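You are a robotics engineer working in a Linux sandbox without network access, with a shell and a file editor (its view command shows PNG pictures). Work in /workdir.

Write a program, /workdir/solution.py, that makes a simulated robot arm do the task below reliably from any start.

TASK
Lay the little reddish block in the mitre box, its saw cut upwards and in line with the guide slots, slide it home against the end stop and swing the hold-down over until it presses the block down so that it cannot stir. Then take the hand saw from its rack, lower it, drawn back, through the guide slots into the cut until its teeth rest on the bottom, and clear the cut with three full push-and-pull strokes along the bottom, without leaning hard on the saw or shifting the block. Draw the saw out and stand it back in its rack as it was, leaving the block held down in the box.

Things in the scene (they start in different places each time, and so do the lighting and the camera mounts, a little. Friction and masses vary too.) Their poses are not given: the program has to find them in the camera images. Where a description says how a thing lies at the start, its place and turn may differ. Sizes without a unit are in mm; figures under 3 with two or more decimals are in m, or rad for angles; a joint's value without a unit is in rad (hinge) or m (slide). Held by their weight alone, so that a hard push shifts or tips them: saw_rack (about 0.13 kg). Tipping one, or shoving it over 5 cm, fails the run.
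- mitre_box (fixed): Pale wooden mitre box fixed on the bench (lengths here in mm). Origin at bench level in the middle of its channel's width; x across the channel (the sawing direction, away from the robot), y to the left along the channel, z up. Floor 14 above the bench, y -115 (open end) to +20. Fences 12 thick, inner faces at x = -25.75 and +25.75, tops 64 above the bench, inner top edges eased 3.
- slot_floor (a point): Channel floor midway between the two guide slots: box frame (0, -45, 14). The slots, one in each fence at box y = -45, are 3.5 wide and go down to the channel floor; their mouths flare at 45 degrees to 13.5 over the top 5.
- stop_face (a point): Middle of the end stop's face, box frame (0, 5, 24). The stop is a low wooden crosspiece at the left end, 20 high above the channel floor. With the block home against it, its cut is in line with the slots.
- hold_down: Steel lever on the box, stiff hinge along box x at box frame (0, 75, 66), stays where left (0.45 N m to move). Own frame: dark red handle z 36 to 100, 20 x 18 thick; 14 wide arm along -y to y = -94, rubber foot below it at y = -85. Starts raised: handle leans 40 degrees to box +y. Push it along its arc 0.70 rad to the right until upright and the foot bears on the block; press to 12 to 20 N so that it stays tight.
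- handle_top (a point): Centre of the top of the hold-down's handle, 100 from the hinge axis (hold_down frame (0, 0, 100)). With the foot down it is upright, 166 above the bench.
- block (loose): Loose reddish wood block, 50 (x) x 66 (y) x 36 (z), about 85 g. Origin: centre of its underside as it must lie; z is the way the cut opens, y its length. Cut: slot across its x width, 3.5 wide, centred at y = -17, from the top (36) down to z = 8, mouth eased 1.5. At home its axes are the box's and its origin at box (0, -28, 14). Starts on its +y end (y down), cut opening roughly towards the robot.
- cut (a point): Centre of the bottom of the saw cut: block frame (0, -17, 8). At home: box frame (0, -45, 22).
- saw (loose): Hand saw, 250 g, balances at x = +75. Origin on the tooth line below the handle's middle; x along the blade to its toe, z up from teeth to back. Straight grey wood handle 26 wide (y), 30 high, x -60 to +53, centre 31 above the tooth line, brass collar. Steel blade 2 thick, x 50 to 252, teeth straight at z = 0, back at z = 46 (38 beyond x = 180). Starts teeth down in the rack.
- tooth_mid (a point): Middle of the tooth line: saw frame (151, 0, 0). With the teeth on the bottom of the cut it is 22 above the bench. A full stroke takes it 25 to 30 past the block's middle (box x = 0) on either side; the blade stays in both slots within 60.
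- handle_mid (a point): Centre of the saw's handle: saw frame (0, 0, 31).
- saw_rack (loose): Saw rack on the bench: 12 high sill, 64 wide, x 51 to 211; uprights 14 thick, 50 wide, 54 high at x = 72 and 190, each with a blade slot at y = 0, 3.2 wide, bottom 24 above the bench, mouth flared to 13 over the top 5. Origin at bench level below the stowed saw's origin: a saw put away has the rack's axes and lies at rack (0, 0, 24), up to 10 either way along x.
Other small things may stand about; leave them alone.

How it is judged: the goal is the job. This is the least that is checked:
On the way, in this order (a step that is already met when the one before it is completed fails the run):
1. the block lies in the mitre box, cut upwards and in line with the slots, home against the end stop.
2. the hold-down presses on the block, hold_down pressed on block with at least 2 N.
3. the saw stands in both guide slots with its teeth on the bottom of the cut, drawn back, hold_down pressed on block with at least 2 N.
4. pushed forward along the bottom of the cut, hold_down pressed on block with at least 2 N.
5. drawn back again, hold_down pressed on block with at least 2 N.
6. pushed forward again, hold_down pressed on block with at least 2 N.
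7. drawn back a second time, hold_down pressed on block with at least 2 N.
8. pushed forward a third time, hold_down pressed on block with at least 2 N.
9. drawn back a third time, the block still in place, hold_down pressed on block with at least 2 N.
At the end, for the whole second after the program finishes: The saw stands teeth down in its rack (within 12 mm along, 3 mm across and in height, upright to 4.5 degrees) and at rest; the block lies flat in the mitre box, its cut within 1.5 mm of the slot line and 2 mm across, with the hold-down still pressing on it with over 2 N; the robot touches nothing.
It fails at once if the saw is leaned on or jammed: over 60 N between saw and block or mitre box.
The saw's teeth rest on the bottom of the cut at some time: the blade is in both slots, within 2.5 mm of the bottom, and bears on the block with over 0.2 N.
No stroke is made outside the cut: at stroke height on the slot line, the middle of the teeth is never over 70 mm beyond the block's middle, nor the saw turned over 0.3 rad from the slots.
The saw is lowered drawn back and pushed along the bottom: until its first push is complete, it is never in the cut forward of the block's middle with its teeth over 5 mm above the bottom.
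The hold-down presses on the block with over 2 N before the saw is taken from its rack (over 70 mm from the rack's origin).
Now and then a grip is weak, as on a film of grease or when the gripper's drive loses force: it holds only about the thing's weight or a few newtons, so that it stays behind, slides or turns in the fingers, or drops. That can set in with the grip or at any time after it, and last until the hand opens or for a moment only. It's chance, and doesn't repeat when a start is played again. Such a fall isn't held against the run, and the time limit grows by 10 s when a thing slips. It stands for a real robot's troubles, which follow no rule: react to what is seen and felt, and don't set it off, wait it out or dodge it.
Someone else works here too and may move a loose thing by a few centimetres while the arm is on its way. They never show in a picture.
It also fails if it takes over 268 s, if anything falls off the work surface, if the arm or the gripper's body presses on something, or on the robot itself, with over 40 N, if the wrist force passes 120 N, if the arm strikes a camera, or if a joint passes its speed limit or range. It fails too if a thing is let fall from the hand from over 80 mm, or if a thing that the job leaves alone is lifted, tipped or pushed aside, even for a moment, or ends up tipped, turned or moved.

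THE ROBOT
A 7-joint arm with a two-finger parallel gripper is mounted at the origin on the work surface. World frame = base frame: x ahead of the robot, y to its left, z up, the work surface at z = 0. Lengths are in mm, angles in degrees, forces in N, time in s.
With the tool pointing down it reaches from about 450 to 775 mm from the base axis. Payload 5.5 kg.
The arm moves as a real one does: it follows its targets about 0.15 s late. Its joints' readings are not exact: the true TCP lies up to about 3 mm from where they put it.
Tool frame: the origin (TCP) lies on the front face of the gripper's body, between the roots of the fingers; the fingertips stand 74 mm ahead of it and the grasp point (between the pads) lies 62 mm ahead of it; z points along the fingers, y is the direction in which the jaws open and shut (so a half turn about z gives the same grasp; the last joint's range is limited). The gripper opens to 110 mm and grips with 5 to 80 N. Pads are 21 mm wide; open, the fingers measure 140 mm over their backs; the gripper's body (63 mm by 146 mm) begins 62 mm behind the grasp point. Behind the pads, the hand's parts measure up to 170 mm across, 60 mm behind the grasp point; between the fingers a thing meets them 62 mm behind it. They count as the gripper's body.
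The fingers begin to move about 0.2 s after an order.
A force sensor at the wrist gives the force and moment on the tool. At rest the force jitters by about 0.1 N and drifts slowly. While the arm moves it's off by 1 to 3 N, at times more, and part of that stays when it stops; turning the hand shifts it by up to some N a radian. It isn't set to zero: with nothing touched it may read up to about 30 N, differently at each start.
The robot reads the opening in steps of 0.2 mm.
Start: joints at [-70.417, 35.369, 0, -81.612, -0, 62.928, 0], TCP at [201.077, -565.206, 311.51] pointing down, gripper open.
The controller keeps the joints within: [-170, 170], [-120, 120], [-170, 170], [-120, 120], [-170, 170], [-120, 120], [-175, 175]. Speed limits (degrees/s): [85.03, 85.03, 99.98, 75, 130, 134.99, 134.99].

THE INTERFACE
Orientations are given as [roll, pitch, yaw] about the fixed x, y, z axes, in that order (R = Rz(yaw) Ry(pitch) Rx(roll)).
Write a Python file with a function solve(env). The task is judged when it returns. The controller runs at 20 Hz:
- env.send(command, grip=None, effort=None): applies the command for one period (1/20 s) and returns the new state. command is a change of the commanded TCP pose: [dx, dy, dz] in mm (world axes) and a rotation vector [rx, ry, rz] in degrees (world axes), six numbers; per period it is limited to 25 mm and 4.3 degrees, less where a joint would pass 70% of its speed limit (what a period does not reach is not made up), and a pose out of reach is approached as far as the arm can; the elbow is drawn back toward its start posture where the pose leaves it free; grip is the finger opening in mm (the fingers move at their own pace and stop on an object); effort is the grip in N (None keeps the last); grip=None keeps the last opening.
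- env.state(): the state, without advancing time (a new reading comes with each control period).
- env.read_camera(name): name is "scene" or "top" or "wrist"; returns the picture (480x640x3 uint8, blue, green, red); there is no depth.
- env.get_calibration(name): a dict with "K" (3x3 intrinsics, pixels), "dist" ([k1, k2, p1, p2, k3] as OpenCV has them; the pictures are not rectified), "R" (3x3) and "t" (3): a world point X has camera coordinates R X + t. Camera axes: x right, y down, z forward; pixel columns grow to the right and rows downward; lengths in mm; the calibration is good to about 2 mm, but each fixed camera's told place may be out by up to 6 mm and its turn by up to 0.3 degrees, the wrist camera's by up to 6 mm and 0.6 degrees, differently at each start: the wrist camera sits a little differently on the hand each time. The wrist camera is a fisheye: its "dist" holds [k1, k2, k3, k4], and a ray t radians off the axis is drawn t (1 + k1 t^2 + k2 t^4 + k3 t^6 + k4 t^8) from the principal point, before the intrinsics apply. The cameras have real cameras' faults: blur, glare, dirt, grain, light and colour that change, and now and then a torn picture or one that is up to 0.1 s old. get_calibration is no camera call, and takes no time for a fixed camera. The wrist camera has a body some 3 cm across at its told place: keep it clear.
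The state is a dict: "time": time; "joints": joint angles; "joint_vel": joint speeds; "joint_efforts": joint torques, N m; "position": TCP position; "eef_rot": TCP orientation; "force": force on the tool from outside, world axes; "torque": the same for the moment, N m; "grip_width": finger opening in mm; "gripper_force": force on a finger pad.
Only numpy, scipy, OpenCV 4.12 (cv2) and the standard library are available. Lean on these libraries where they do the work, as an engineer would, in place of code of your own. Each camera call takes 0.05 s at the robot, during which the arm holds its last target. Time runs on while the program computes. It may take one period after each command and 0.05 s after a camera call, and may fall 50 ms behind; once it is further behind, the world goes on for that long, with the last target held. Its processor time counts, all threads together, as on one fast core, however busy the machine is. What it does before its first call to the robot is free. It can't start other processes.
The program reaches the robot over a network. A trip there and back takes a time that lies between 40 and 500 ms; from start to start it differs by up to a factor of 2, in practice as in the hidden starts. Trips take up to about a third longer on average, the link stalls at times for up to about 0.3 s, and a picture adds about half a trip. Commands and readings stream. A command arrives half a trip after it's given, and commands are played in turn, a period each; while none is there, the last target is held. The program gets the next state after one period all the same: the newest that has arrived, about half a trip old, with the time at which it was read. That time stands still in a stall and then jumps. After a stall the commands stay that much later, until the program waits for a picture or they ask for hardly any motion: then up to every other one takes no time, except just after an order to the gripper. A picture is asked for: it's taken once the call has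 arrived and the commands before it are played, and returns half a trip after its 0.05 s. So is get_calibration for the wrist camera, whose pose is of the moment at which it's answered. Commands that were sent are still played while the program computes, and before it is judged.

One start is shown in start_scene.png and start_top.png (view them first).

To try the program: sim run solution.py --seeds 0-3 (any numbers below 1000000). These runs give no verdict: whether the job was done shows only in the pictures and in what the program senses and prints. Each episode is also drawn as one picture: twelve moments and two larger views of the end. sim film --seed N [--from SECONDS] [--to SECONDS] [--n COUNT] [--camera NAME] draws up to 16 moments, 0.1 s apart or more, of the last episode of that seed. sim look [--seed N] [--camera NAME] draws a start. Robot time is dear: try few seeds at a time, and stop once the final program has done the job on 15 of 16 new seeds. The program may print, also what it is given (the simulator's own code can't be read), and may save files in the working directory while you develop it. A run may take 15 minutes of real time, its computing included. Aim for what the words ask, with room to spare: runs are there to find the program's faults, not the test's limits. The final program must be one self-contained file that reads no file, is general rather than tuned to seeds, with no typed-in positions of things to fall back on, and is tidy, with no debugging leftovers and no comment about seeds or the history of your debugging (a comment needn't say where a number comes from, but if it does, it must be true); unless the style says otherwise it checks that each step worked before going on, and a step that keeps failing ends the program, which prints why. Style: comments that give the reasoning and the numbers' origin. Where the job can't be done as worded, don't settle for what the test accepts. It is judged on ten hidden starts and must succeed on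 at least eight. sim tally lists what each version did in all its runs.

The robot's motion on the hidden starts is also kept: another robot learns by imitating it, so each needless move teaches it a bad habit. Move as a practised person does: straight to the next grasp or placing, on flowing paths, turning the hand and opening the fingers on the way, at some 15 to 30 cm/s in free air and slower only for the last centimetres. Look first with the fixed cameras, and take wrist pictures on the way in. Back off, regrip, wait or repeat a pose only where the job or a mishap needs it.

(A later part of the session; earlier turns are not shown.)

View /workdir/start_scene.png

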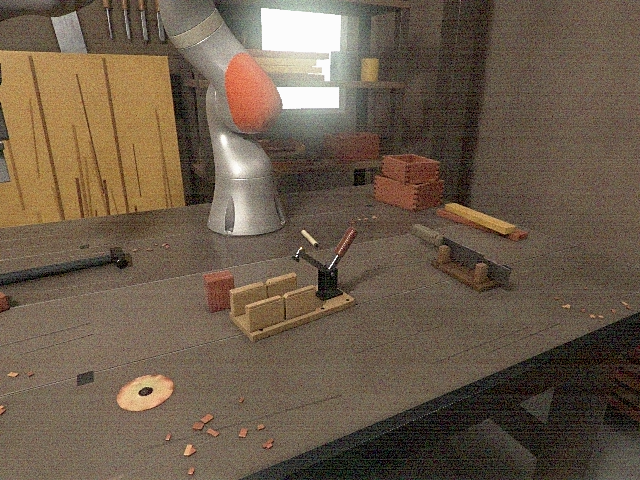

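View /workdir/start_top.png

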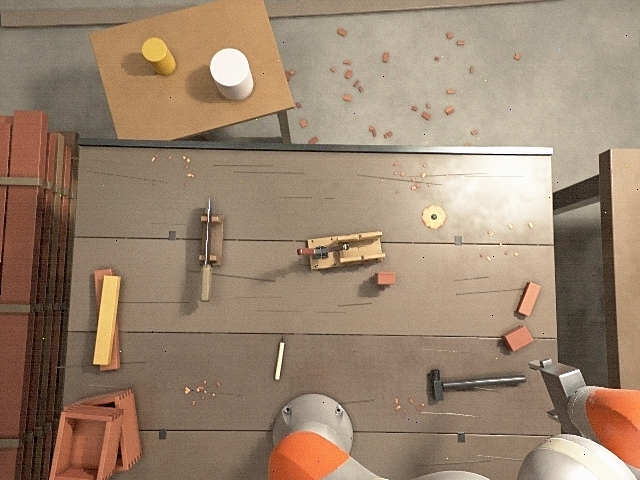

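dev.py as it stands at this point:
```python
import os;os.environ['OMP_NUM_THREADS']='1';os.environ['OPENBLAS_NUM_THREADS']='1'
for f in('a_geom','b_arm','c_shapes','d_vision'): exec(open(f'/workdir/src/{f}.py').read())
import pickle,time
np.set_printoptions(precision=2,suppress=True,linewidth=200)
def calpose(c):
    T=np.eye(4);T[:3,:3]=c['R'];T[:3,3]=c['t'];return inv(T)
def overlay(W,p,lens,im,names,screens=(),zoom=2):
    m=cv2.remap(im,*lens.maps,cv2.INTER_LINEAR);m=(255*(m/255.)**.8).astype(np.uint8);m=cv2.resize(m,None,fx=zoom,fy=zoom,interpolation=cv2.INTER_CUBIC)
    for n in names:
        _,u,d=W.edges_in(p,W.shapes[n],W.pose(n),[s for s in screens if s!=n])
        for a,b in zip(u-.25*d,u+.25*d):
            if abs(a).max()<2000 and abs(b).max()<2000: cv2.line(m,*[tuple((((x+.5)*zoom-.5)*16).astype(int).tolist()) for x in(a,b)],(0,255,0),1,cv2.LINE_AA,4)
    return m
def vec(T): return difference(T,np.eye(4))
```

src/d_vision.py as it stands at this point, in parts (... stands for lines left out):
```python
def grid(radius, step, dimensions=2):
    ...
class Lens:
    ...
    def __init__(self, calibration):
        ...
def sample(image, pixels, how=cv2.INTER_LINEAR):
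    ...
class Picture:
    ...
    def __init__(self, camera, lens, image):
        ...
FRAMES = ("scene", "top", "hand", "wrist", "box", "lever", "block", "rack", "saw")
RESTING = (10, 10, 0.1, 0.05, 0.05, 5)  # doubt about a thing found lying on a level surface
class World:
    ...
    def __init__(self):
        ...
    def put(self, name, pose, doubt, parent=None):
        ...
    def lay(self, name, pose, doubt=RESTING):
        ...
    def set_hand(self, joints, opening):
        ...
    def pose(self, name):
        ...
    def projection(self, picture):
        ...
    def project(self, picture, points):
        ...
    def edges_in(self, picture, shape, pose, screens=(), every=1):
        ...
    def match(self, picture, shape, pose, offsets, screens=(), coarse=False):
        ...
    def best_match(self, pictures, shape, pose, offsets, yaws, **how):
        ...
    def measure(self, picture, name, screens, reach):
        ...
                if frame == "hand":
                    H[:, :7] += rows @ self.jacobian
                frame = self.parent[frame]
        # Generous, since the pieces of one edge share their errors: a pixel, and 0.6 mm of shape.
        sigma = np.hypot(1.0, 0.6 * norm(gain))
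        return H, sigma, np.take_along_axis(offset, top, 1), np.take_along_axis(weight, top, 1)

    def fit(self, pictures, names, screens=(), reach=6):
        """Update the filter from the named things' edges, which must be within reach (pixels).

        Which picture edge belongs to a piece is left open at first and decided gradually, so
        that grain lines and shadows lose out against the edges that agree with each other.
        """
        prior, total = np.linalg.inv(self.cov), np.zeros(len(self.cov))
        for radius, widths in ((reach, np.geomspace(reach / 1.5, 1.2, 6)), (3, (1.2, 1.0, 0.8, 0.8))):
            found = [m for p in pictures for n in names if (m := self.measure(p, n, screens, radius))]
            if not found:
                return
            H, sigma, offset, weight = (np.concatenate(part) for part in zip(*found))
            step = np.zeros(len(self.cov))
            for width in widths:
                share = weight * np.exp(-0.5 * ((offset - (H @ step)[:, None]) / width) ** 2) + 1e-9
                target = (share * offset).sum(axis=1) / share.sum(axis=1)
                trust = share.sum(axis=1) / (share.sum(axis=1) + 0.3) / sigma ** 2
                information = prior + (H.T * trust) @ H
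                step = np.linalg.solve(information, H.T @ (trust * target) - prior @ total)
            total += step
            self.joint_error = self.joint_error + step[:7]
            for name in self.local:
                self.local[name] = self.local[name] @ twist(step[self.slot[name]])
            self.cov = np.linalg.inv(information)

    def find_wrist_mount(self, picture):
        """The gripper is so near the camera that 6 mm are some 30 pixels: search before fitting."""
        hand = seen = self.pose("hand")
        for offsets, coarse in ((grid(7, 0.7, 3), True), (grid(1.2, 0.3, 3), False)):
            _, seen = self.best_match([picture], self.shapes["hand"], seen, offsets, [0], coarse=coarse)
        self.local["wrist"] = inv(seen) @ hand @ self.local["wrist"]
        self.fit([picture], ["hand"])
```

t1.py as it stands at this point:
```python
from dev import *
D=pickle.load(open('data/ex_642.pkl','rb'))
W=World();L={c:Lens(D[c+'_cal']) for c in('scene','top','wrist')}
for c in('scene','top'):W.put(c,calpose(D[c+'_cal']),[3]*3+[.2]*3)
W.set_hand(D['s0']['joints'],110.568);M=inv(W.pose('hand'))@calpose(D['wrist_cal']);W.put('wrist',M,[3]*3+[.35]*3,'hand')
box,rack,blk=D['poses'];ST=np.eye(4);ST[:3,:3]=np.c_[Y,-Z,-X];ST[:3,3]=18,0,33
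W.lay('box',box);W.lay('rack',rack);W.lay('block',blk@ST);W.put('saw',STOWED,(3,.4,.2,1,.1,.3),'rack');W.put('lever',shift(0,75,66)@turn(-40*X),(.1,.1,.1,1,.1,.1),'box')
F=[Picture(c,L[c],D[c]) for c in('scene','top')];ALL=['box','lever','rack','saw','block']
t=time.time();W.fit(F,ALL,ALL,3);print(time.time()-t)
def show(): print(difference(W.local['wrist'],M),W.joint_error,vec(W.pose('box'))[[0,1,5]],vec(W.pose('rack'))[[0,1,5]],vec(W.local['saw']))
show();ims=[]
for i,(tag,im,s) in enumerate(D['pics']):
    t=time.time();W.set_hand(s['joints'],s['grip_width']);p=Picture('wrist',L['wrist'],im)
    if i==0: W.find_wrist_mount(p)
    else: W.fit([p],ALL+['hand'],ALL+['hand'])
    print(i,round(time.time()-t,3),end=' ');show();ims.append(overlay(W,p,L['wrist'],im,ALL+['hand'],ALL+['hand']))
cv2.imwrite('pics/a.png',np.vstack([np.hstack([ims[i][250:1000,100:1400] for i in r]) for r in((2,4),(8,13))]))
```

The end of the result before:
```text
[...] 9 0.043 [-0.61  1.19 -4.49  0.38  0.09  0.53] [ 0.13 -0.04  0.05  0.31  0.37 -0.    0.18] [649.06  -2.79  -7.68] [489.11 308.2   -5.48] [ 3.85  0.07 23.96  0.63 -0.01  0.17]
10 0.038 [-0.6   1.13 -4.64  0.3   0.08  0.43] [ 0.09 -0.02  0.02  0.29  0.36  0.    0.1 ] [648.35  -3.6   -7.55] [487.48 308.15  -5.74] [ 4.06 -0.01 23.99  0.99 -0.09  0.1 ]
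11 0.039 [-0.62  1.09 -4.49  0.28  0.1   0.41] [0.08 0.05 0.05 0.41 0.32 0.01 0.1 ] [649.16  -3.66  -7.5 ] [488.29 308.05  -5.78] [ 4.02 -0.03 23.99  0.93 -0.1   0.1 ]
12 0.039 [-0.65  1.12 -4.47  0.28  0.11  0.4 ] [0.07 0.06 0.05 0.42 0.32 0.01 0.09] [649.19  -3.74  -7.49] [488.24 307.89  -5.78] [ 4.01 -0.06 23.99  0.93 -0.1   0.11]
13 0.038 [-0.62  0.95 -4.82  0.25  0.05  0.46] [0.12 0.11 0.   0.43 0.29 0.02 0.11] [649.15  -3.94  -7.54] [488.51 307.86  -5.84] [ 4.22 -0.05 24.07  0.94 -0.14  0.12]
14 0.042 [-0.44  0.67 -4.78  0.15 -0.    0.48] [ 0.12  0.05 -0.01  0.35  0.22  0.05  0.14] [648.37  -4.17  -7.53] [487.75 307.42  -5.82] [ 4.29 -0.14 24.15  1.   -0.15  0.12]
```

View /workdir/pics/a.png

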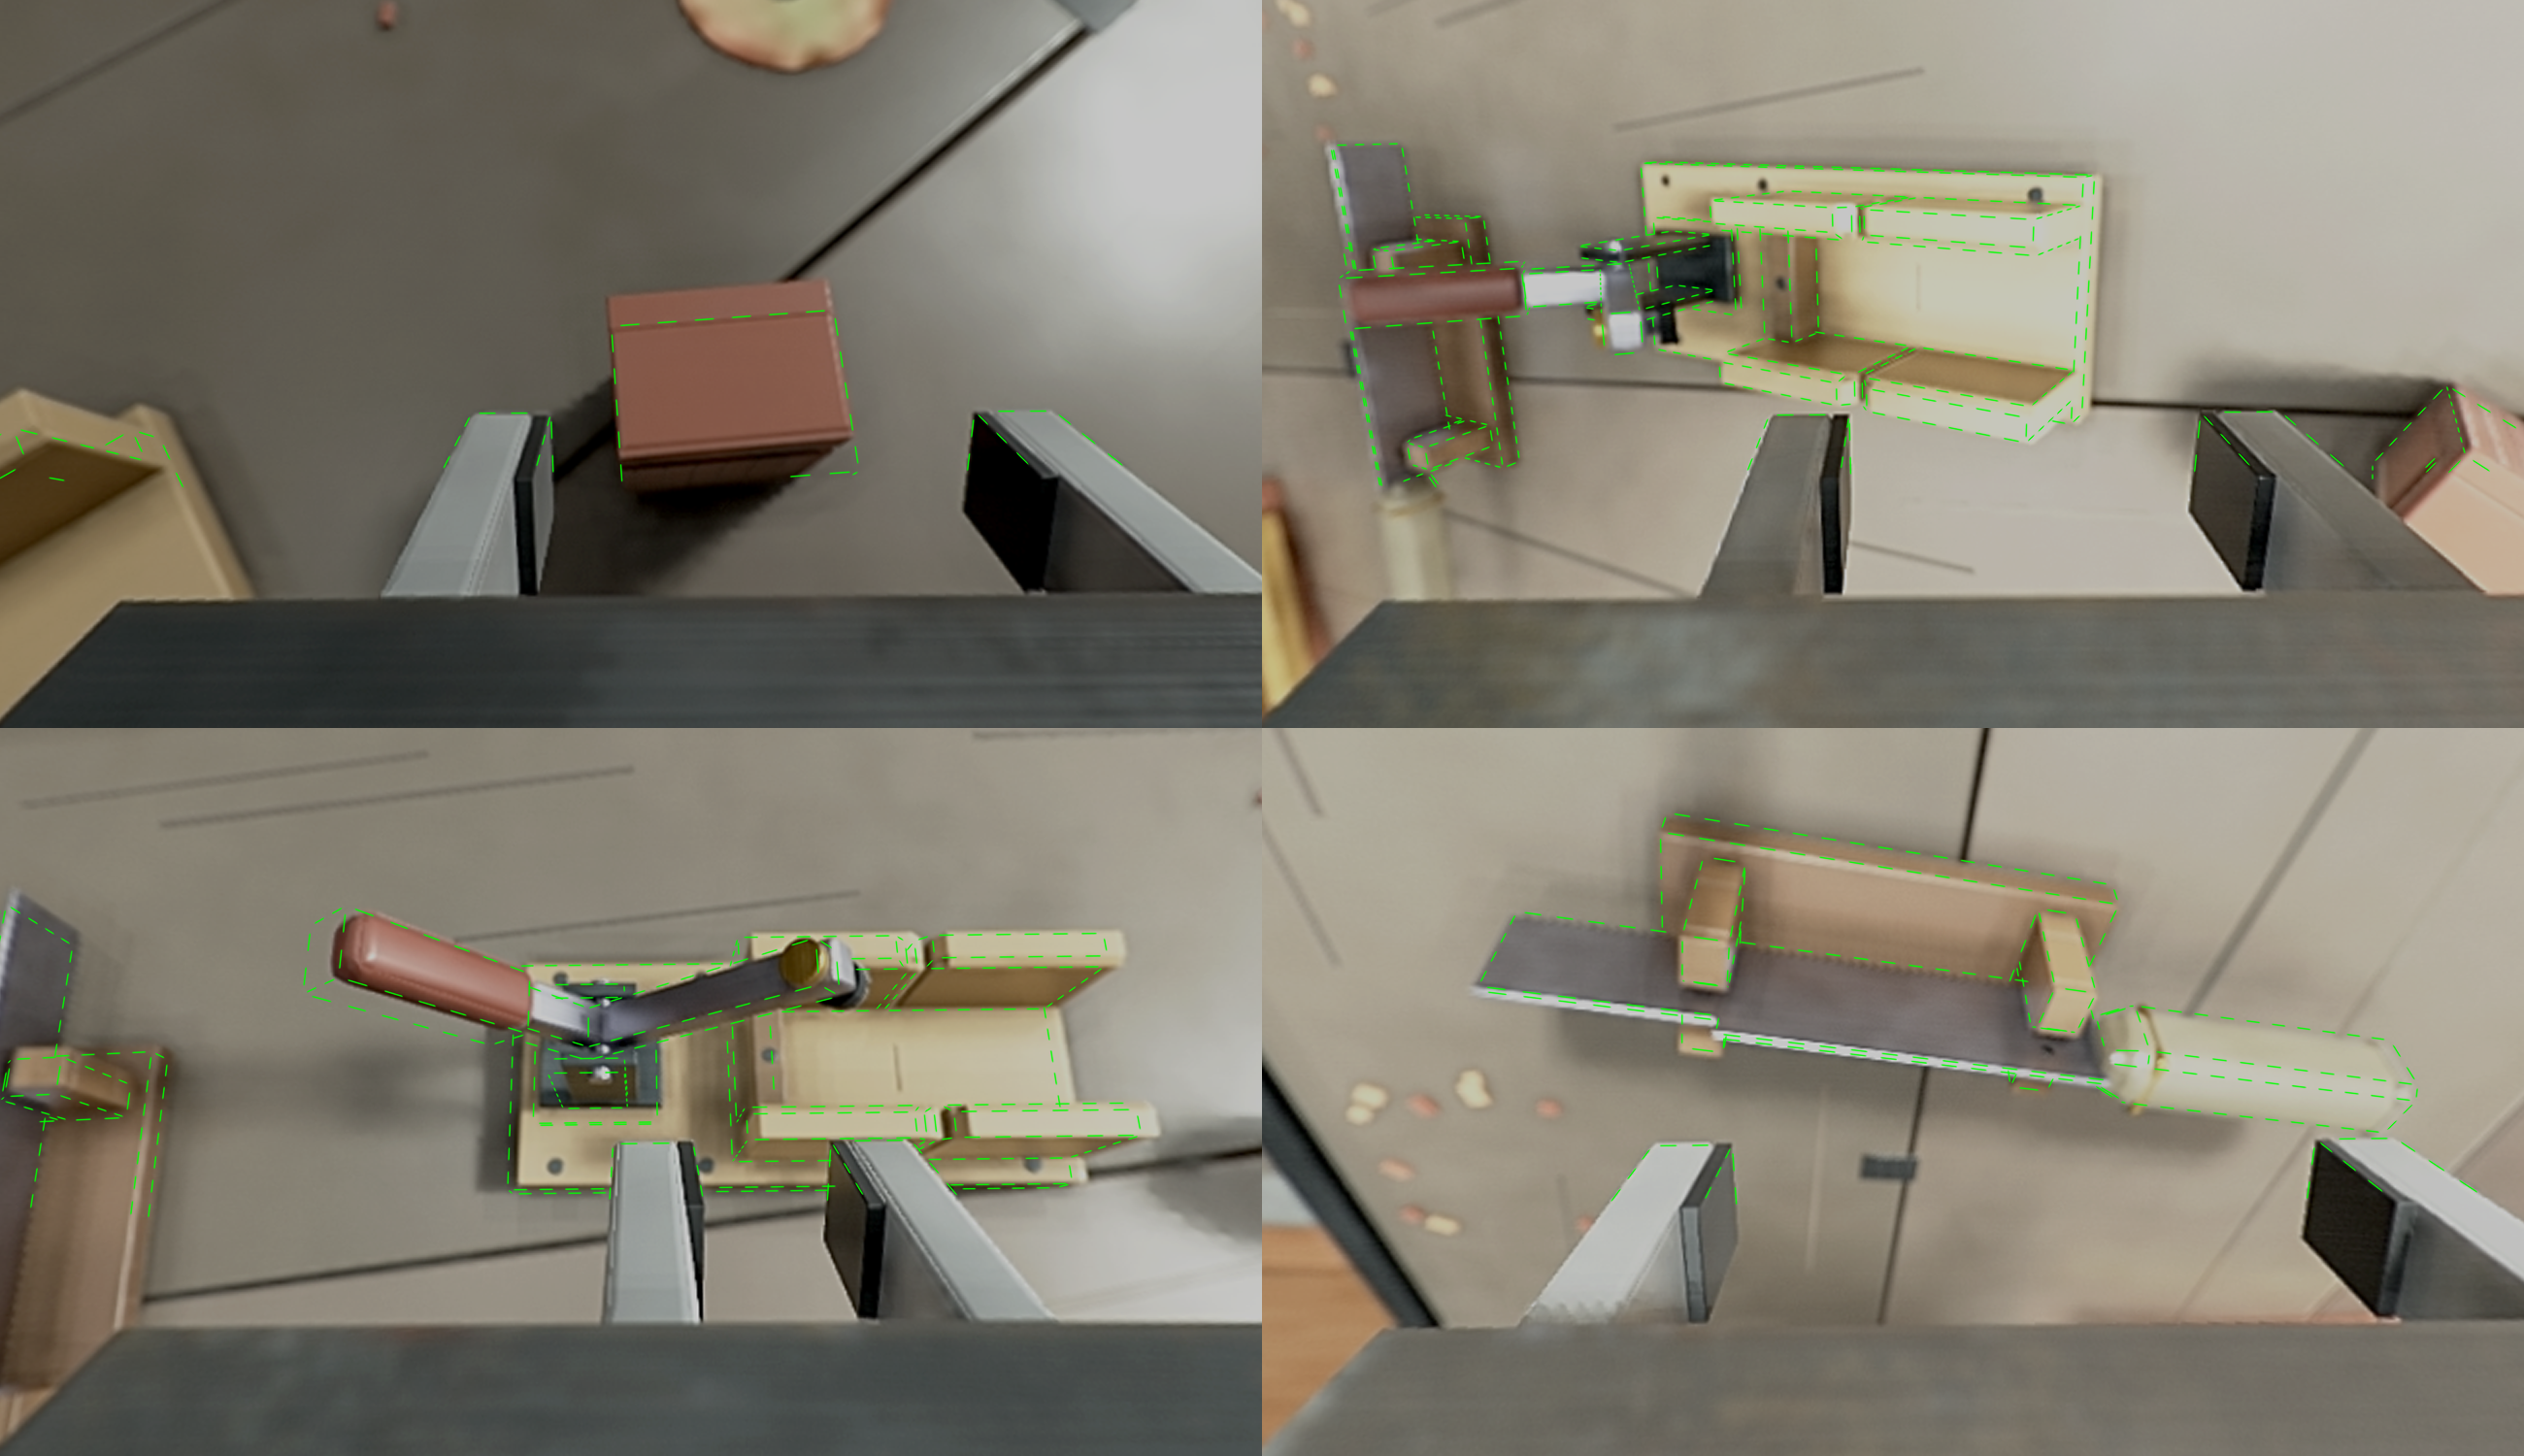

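```bash
cd /workdir; python3 - <<'E'
s=open('src/d_vision.py').read()
s=s.replace("def fit(self, pictures, names, screens=(), reach=6):","def fit(self, pictures, names, screens=(), reach=5, starts=None):")
s=s.replace("which must be within reach (pixels).\n","which must lie within reach (pixels)\n        of where they are thought to be, or of the poses in starts.\n")
s=s.replace("np.zeros(len(self.cov))\n        for radius","""np.zeros(len(self.cov))
        for name, pose in (starts or {}).items():
            jump = inv(self.pose(name)) @ pose
            total[self.slot[name]] = difference(jump, np.eye(4))
            self.local[name] = self.local[name] @ jump
        for radius""")
s=s.replace("""        self.local["wrist"] = inv(seen) @ hand @ self.local["wrist"]
        self.fit([picture], ["hand"])""","""        self.fit([picture], ["hand"], starts={"wrist": hand @ inv(seen) @ self.pose("wrist")})""")
open('src/d_vision.py','w').write(s)
E
cat > t2.py <<'E'
from dev import *
import dev
D=pickle.load(open('data/ex_642.pkl','rb'))
L={c:Lens(D[c+'_cal']) for c in('scene','top','wrist')}
F=[Picture(c,L[c],D[c]) for c in('scene','top')];ALL=['box','lever','rack','saw','block']
PS=[Picture('wrist',L['wrist'],p[1]) for p in D['pics']]
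d=dict(pw=48,pe=110,se=17,fe=20,bx=18,b0=52,b1=98,bz=18,c0=11,c1=16,cy=13,cz=74, fw=10.5,ft=74,fb=15,fr=3,pdw=10.5,p0=50,p1=74,pf=0, ah=6,al=6,sw=7,sh=6,hb=4,ht=40)
def mkbox(d): return Shape([cuboid((-d['pw'],d['pw']),(-115,d['pe']),(0,14)),cuboid((-25.75,25.75),(5,d['se']),(14,34)),cuboid((-d['bx'],d['bx']),(d['b0'],d['b1']),(14,d['bz'])),*[cuboid((d['c0']*s,d['c1']*s),(75-d['cy'],75+d['cy']),(d['bz'],d['cz'])) for s in(-1,1)],*[fence_half(s,*y) for s in(-1,1) for y in((-115,-46.75),(d['fe'],-43.25))]])
def mkhand(o,d=d):
    S=[]
    for s in(-1,1):
        f,r,b=s*(o/2+np.array([d['pf'],d['fr'],d['fb']]));S+=[cuboid((-d['fw'],d['fw']),(r,b),(0,d['ft'])),cuboid((-d['pdw'],d['pdw']),(f,r),(d['p0'],d['p1']))]
    return Shape(S,8,[cuboid((-27.5,27.5),(-85,85),(-70,0))])
def mklever(d): return Shape([cuboid((-d['sw'],d['sw']),(-d['sh'],d['sh']),(d['ah'],36)),cuboid((-7,7),(-94,6),(-d['al'],d['ah']))],10,[cuboid((-10,10),(-9,9),(36,100))])
def mksaw(d): return Shape([np.vstack([handle_section(-60,13,15,d['hb']),handle_section(d['ht'],13,15,d['hb']),handle_section(53,8,11,3)])]+SAW_SOLIDS[1:])
dev.hand_shape=mkhand
ST=np.eye(4);ST[:3,:3]=np.c_[Y,-Z,-X];ST[:3,3]=18,0,33
for it in range(4):
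    W=World();W.shapes.update(box=mkbox(d),lever=mklever(d),saw=mksaw(d))
    for c in('scene','top'):W.put(c,calpose(D[c+'_cal']),[3]*3+[.2]*3)
    W.set_hand(D['s0']['joints'],110.568);M=inv(W.pose('hand'))@calpose(D['wrist_cal']);W.put('wrist',M,[3]*3+[.35]*3,'hand')
    box,rack,blk=D['poses']
    W.lay('box',box);W.lay('rack',rack);W.lay('block',blk@ST);W.put('saw',STOWED,(3,.4,.2,1,.1,.3),'rack');W.put('lever',shift(0,75,66)@turn(-40*X),(.1,.1,.1,1,.1,.1),'box')
    W.fit(F,ALL,ALL,3);rec=[];ims={}
    for i in [5,4,9,8,7,6,10,11,12,13,14,1,2,3]:
        tag,im,s=D['pics'][i];p=PS[i];W.set_hand(s['joints'],s['grip_width'])
        n={'blk':['block'],'box':['box','lever'],'rack':['rack','saw']}[tag]
        sc,T=W.best_match([p],FULL_RACK if tag=='rack' else W.shapes[n[0]],W.pose(n[0]),grid(14,.7),[-1,0,1],screens=['hand'])
        j=(T-W.pose(n[0]))[:2,3];W.fit([p],n,ALL+['hand'],starts={n[0]:T})
        if it==3:print(i,round(float(sc),2),j,difference(W.local['wrist'],M),W.joint_error,vec(W.pose('box'))[[0,1,5]],difference(W.pose('hand'),kinematics(s['joints']+W.joint_error)[0]))
        rec.append((i,tag,dict(W.local),s['grip_width']));ims[i]=overlay(W,p,L['wrist'],im,ALL+['hand'],ALL+['hand'])
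    wr=W.local['wrist']
    def score(k,d):
        name='hand' if k in('fw','ft','fb','fr','pdw','p0','p1','pf') else 'lever' if k in('ah','al','sw','sh') else 'saw' if k in('hb','ht') else 'box'
        sh={'box':mkbox,'lever':mklever,'saw':mksaw,'hand':lambda d:0}[name](d);t=0
        for i,tag,loc,o in rec:
            if name!='hand' and tag!=('rack' if name=='saw' else 'box'):continue
            if name=='hand' and i in(10,11,12,3,5):continue
            W.local=dict(loc)
            if name=='hand':W.local['wrist']=wr
            t+=W.match(PS[i],mkhand(o,d) if name=='hand' else sh,W.pose(name),np.zeros((1,3)))[0]
        return t
    if it<3:
      for k in d:
        c=d[k]+np.arange(-6,7)*((.6,.3,.2)[it])*(.4 if k in('fw','fb','fr','pdw','pf') else 1);d[k]=round(float(c[np.argmax([score(k,{**d,k:v}) for v in c])]),2)
      print(d)
print(vec(W.local['saw']),vec(W.local['lever']),[difference(W.local[c],calpose(D[c+'_cal'])) for c in('scene','top')])
cv2.imwrite('pics/a.png',np.vstack([np.hstack([ims[i][250:900,150:1350] for i in r]) for r in((2,4),(8,13))]))
E
time python3 t2.py
```

View /workdir/pics/a.png

```text
{'pw': 47.4, 'pe': 108.8, 'se': 16.4, 'fe': 19.4, 'bx': 15.6, 'b0': 52.6, 'b1': 101.0, 'bz': 19.8, 'c0': 11.0, 'c1': 16.0, 'cy': 12.4, 'cz': 72.2, 'fw': 10.02, 'ft': 74.0, 'fb': 14.76, 'fr': 2.76, 'pdw': 9.78, 'p0': 46.4, 'p1': 73.4, 'pf': -0.24, 'ah': 4.2, 'al': 5.4, 'sw': 6.4, 'sh': 5.4, 'hb': 6.4, 'ht': 36.4}
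{'pw': 47.1, 'pe': 107.6, 'se': 16.1, 'fe': 19.4, 'bx': 15.6, 'b0': 52.3, 'b1': 102.8, 'bz': 18.9, 'c0': 11.0, 'c1': 16.0, 'cy': 12.4, 'cz': 71.3, 'fw': 10.38, 'ft': 74.3, 'fb': 14.28, 'fr': 2.88, 'pdw': 9.9, 'p0': 47.3, 'p1': 73.1, 'pf': -0.24, 'ah': 2.7, 'al': 5.7, 'sw': 6.7, 'sh': 5.4, 'hb': 4.6, 'ht': 36.1}
{'pw': 47.1, 'pe': 107.4, 'se': 16.1, 'fe': 19.8, 'bx': 15.6, 'b0': 51.5, 'b1': 102.8, 'bz': 18.9, 'c0': 11.0, 'c1': 16.0, 'cy': 12.4, 'cz': 70.9, 'fw': 10.54, 'ft': 74.1, 'fb': 14.2, 'fr': 2.88, 'pdw': 10.22, 'p0': 47.7, 'p1': 73.5, 'pf': -0.24, 'ah': 2.1, 'al': 6.9, 'sw': 6.1, 'sh': 5.2, 'hb': 5.4, 'ht': 36.1}
5 0.75 [ 3.36 -5.58] [ 2.27 -2.31 -2.81  0.19  0.07  0.21] [ 0.01 -0.02  0.01 -0.01  0.02  0.02  0.02] [643.06  -4.92  -7.29] [ 0.07 -0.26 -0.13 -0.02 -0.01  0.01]
4 0.71 [-0.7 -4.9] [ 1.27  0.85 -3.26  0.27 -0.31  0.22] [ 0.03 -0.05  0.07 -0.01  0.06  0.01  0.02] [645.6   -6.91  -7.19] [-0.38 -0.69 -0.53 -0.05  0.07 -0.04]
9 0.75 [ 0.7 -0.7] [ 1.19  1.05 -3.61  0.26 -0.31  0.31] [ 0.04 -0.01  0.06 -0.    0.11 -0.01  0.02] [646.19  -6.53  -7.29] [-0.2  -0.22  0.47 -0.05  0.    0.02]
8 0.69 [0.7 0. ] [ 1.43  0.56 -3.96  0.17 -0.33  0.42] [ 0.05  0.02  0.14 -0.02  0.02 -0.08  0.03] [646.36  -6.21  -7.34] [ 0.06 -0.75  0.29  0.    0.   -0.15]
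7 0.82 [0.  0.7] [ 1.36  0.45 -3.97  0.15 -0.34  0.45] [ 0.05  0.01  0.13 -0.03  0.01 -0.09  0.04] [646.43  -6.17  -7.36] [ 0.05 -0.13 -0.07 -0.   -0.   -0.  ]
6 0.82 [0.  0.7] [ 1.18  0.38 -3.93  0.13 -0.31  0.45] [ 0.05 -0.    0.12 -0.03  0.01 -0.1   0.04] [646.52  -6.19  -7.36] [-0.01  0.02 -0.05  0.    0.01  0.01]
10 0.74 [-0.7  0. ] [ 1.18  0.47 -4.19  0.1  -0.3   0.33] [ 0.06  0.    0.12 -0.05  0.01 -0.11  0.03] [646.21  -6.15  -7.24] [ 0.17  0.02  0.25  0.01 -0.02 -0.  ]
11 0.72 [ 0.  -0.7] [ 1.14  0.39 -4.23  0.09 -0.3   0.33] [ 0.07 -0.    0.09 -0.04  0.   -0.1   0.03] [646.33  -6.4   -7.25] [-0.09  0.14 -0.03  0.01  0.01  0.01]
12 0.39 [ 0.  -0.7] [ 1.1   0.38 -4.31  0.08 -0.29  0.32] [ 0.06  0.    0.1  -0.05  0.   -0.11  0.02] [646.29  -6.43  -7.24] [ 0.09 -0.02  0.07  0.   -0.01  0.01]
13 0.62 [0.  0.7] [ 1.11  0.45 -4.9   0.07 -0.32  0.31] [ 0.07  0.06  0.08 -0.03  0.   -0.12  0.02] [646.34  -6.51  -7.23] [-0.03 -0.19  0.49 -0.01 -0.01 -0.  ]
14 0.63 [ 0.7 -0.7] [ 0.93  0.43 -4.94  0.07 -0.27  0.27] [ 0.08  0.08  0.05 -0.    0.06 -0.15  0.02] [646.61  -6.56  -7.23] [-0.14 -0.06  0.14 -0.02  0.03  0.02]
1 0.72 [-1.4  1.4] [ 0.79  0.41 -4.69  0.08 -0.25  0.29] [ 0.1   0.06  0.03  0.01  0.09 -0.16  0.02] [646.89  -6.38  -7.26] [-0.12 -0.19 -0.15 -0.01  0.04  0.01]
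2 0.8 [0.7 0. ] [ 0.68  0.4  -4.65  0.08 -0.22  0.29] [ 0.1   0.06  0.02  0.    0.09 -0.17  0.02] [646.9   -6.37  -7.26] [-0.   -0.06  0.01 -0.    0.01  0.  ]
3 0.91 [0.2  0.98] [ 0.72  0.38 -4.69  0.08 -0.23  0.3 ] [ 0.1   0.06  0.04  0.01  0.07 -0.17  0.02] [646.96  -6.27  -7.26] [-0.06 -0.28 -0.   -0.01 -0.   -0.02]
[ 4.64 -0.04 23.87  0.95 -0.11 -0.  ] [  0.04  75.04  66.05 -42.12   0.01   0.02] [array([ 3.12, -2.92, -3.12,  0.06, -0.11, -0.14]), array([ 1.53, -1.47,  0.58, -0.14, -0.03,  0.01])]

real	0m16.990s
user	0m16.407s
sys	0m0.496s
```

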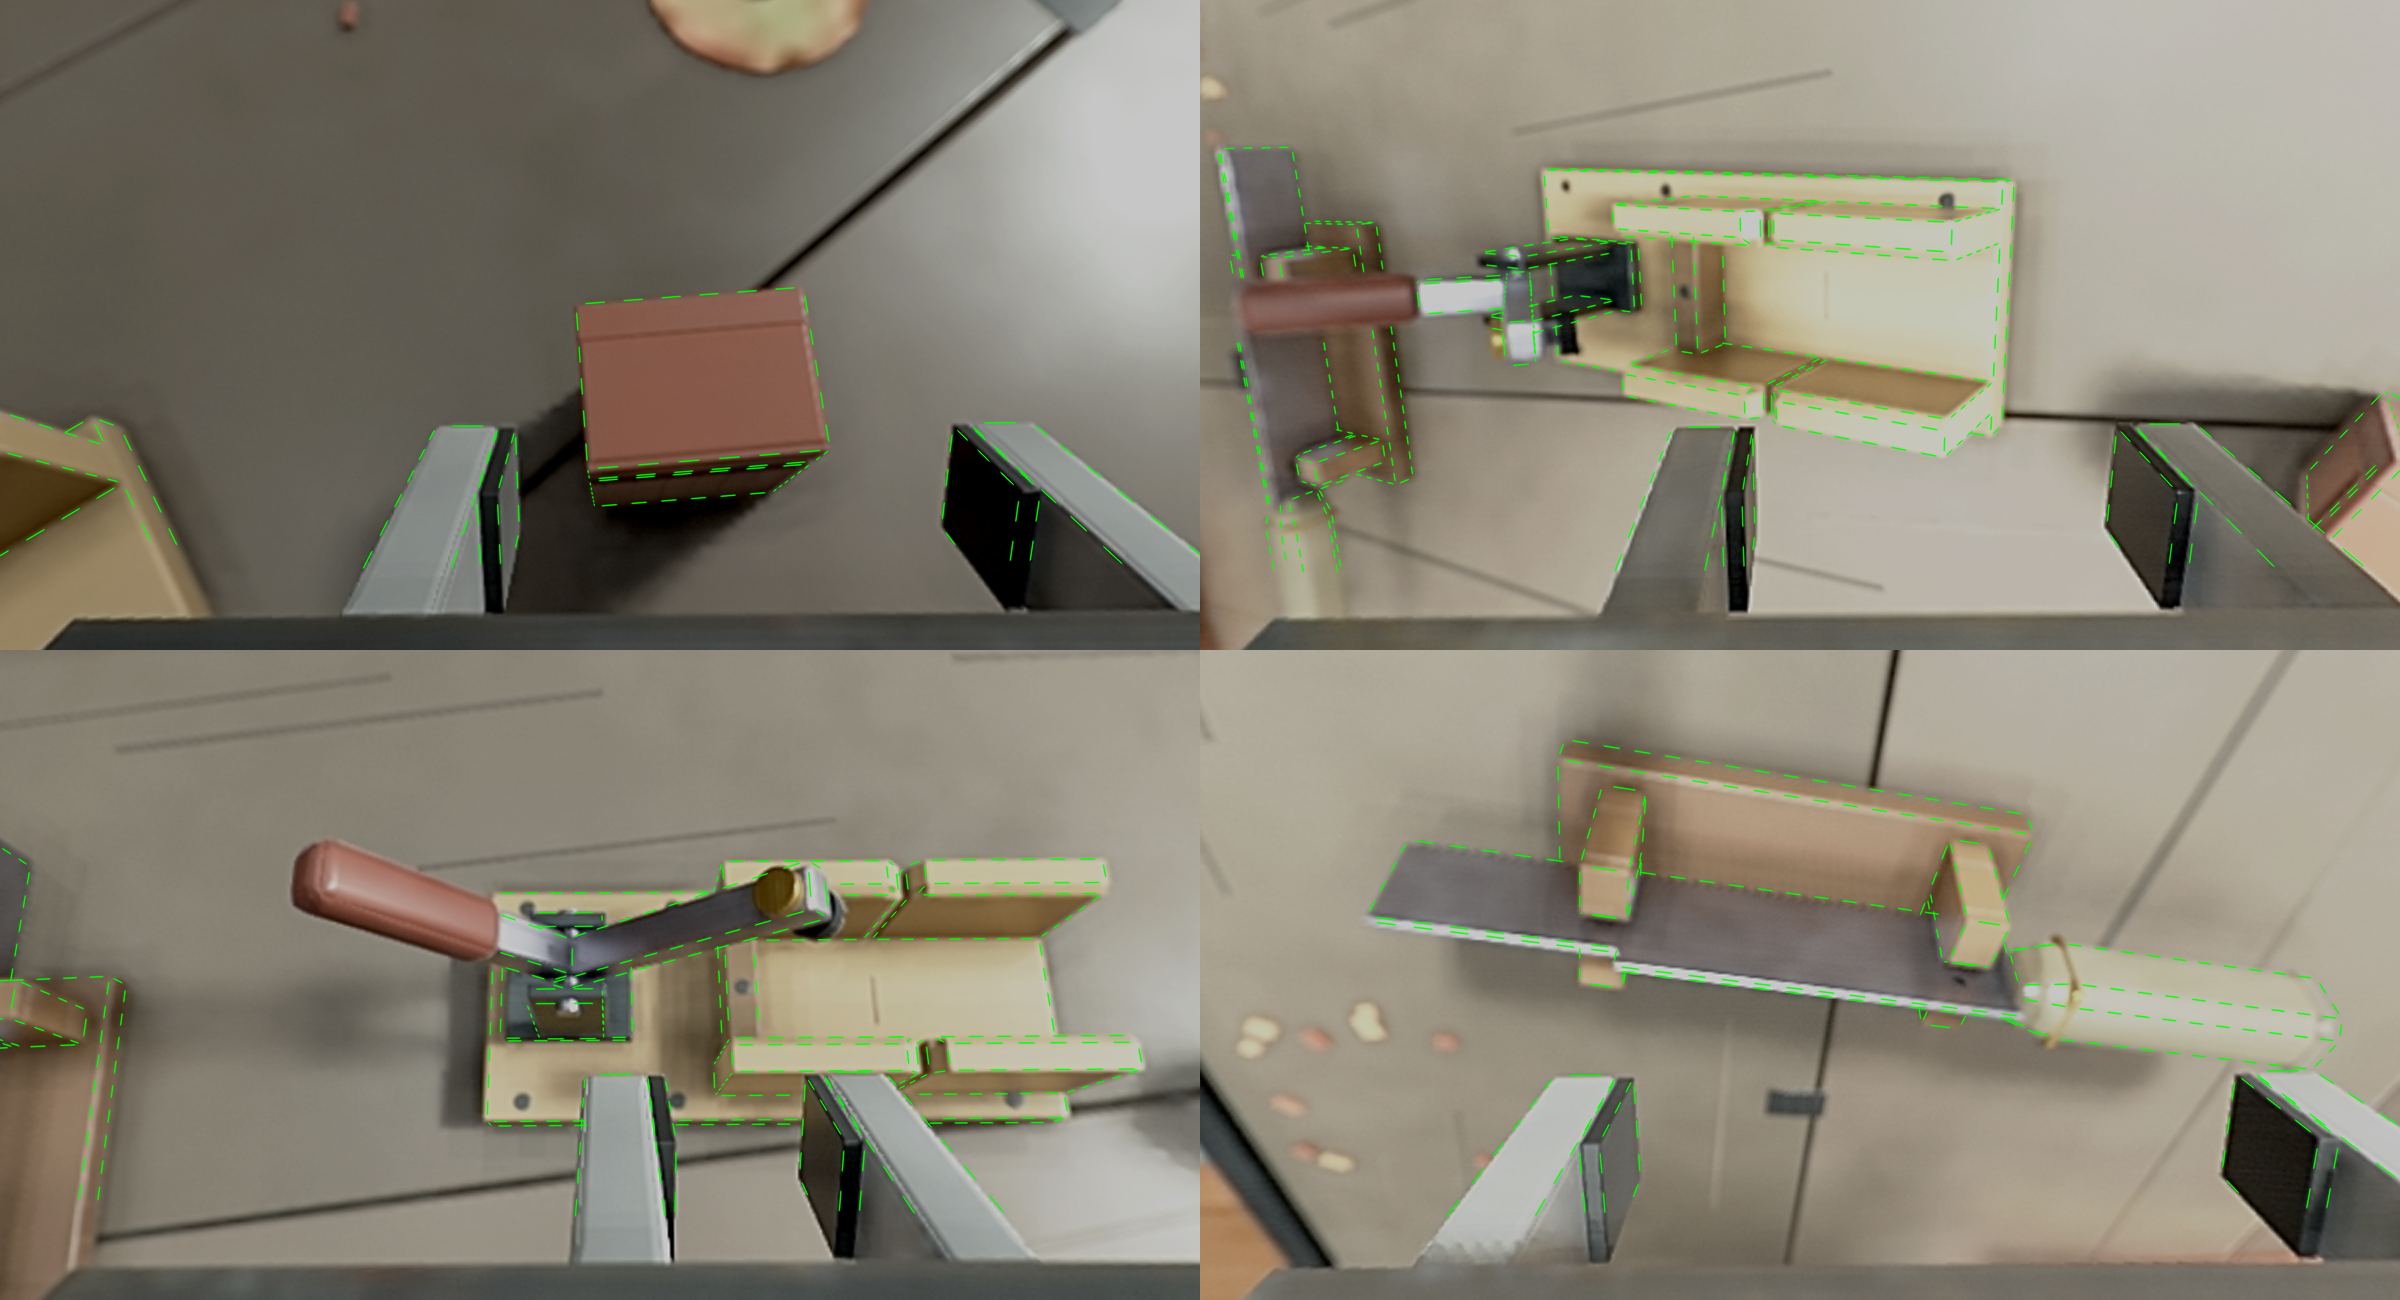

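```bash
cd /workdir; cat > t3.py <<'E'
from dev import *
import dev
from scipy.optimize import minimize
D=pickle.load(open('data/ex_642.pkl','rb'));L=Lens(D['wrist_cal'])
d=dict(fw=10.5,fw0=10.5,ft=74,fb=14.3,fb0=14.3,fr=3,pdw=10.3,p0=50,p1=73.7,pf=0)
def mkhand(o,d=d,bx=24):
    S=[]
    for s in(-1,1):
        f,r,b,b0=s*(o/2+np.array([d['pf'],d['fr'],d['fb'],d['fb0']]));S+=[np.vstack([cuboid((-d['fw'],d['fw']),(r,b),(d['ft'],)),cuboid((-d['fw0'],d['fw0']),(r,b0),(0,))]),cuboid((-d['pdw'],d['pdw']),(f,r),(d['p0'],d['p1']))]
    return Shape(S,8,[cuboid((-bx,bx),(-85,85),(-70,0))])
dev.hand_shape=mkhand
W=World();W.set_hand(D['s0']['joints'],110.568);M=inv(W.pose('hand'))@calpose(D['wrist_cal']);M4=moved(M,np.array([ 0.72,0.38,-4.69,0.08,-0.23,0.3]));W.put('wrist',M4,[3]*3+[.35]*3,'hand')
I=[0,1,2,4,6,7,8,9,13,14];PS={i:Picture('wrist',L,D['pics'][i][1]) for i in I}
for p in PS.values():
    gx,gy=(cv2.Sobel(p.lab,-1,*k,scale=1/8) for k in((1,0),(0,1)));xx,yy,xy=[(a).sum(2) for a in(gx*gx,gy*gy,gx*gy)];sc=1/(xx+yy+300);p.edges=cv2.merge([(xx-yy)*sc,2*xy*sc])
def score(d): return np.mean([W.match(PS[i],mkhand(D['pics'][i][2]['grip_width'],d),W.pose('hand'),np.zeros((1,3)))[0] for i in I])
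for st in(.4,.15):
  for k in ['p0']+list(d):
    c=d[k]+np.arange(-4,5)*st;d[k]=round(float(c[np.argmax([score({**d,k:v}) for v in c])]),2)
  print(d,score(d))
ims=[]
def body(im):
    m=cv2.remap(im,*L.maps,cv2.INTER_LINEAR);g=abs(np.diff(m[:,300:460].astype(float).mean(1),axis=0)).sum(1);v=380+g[380:500].argmax()+.5
    T=W.local['wrist'];r=T[:3,:3]@inv(L.K)@[380,v,1];return T[:3,3]-r*T[2,3]/r[2]
for i in(0,8):
    W.set_hand(D['s0']['joints'],D['pics'][i][2]['grip_width']);ims.append(overlay(W,PS[i],L,D['pics'][i][1],['hand'],zoom=3)[930:1380,450:2280])
print(body(D['pics'][0][1]))
for im in [D['pics'][0][1]]+[pickle.load(open(f'data/w{k}.pkl','rb'))['wrist'][j] for k in(0,1) for j in(0,1)]:
    W.set_hand(D['s0']['joints'],110.568);W.put('wrist',M,[3]*3+[.35]*3,'hand');p=Picture('wrist',L,im);W.find_wrist_mount(p);print(difference(W.local['wrist'],M),body(im));ims.append(overlay(W,p,L,im,['hand'],zoom=3)[930:1380,450:2280])
cv2.imwrite('pics/a.png',np.vstack([ims[i] for i in(0,1,3,5)]))
E
time python3 t3.py
```

View /workdir/pics/a.png

```text
{'fw': 10.5, 'fw0': 10.5, 'ft': 74.0, 'fb': 14.3, 'fb0': 14.3, 'fr': 3.0, 'pdw': 9.9, 'p0': 48.0, 'p1': 74.1, 'pf': -0.4} 0.47613627
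{'fw': 10.35, 'fw0': 10.8, 'ft': 74.15, 'fb': 14.3, 'fb0': 14.0, 'fr': 2.85, 'pdw': 10.05, 'p0': 47.4, 'p1': 73.5, 'pf': -0.25} 0.51065904
[-21.75  22.5    0.  ]
[ 0.22  0.64 -4.52  0.07  0.02  0.22] [-21.93  22.71   0.  ]
[-3.87  2.49  1.02  0.08 -0.12  0.19] [-18.96  24.57   0.  ]
[-3.87  2.45  1.03  0.07 -0.13  0.2 ] [-20.7   24.54   0.  ]
[-3.1  -2.94  0.73  0.2  -0.11  0.06] [-21.76  18.87   0.  ]
[-3.08 -2.9   0.73  0.2  -0.12  0.05] [-21.75  18.9    0.  ]

real	0m7.166s
user	0m6.816s
sys	0m0.315s
```

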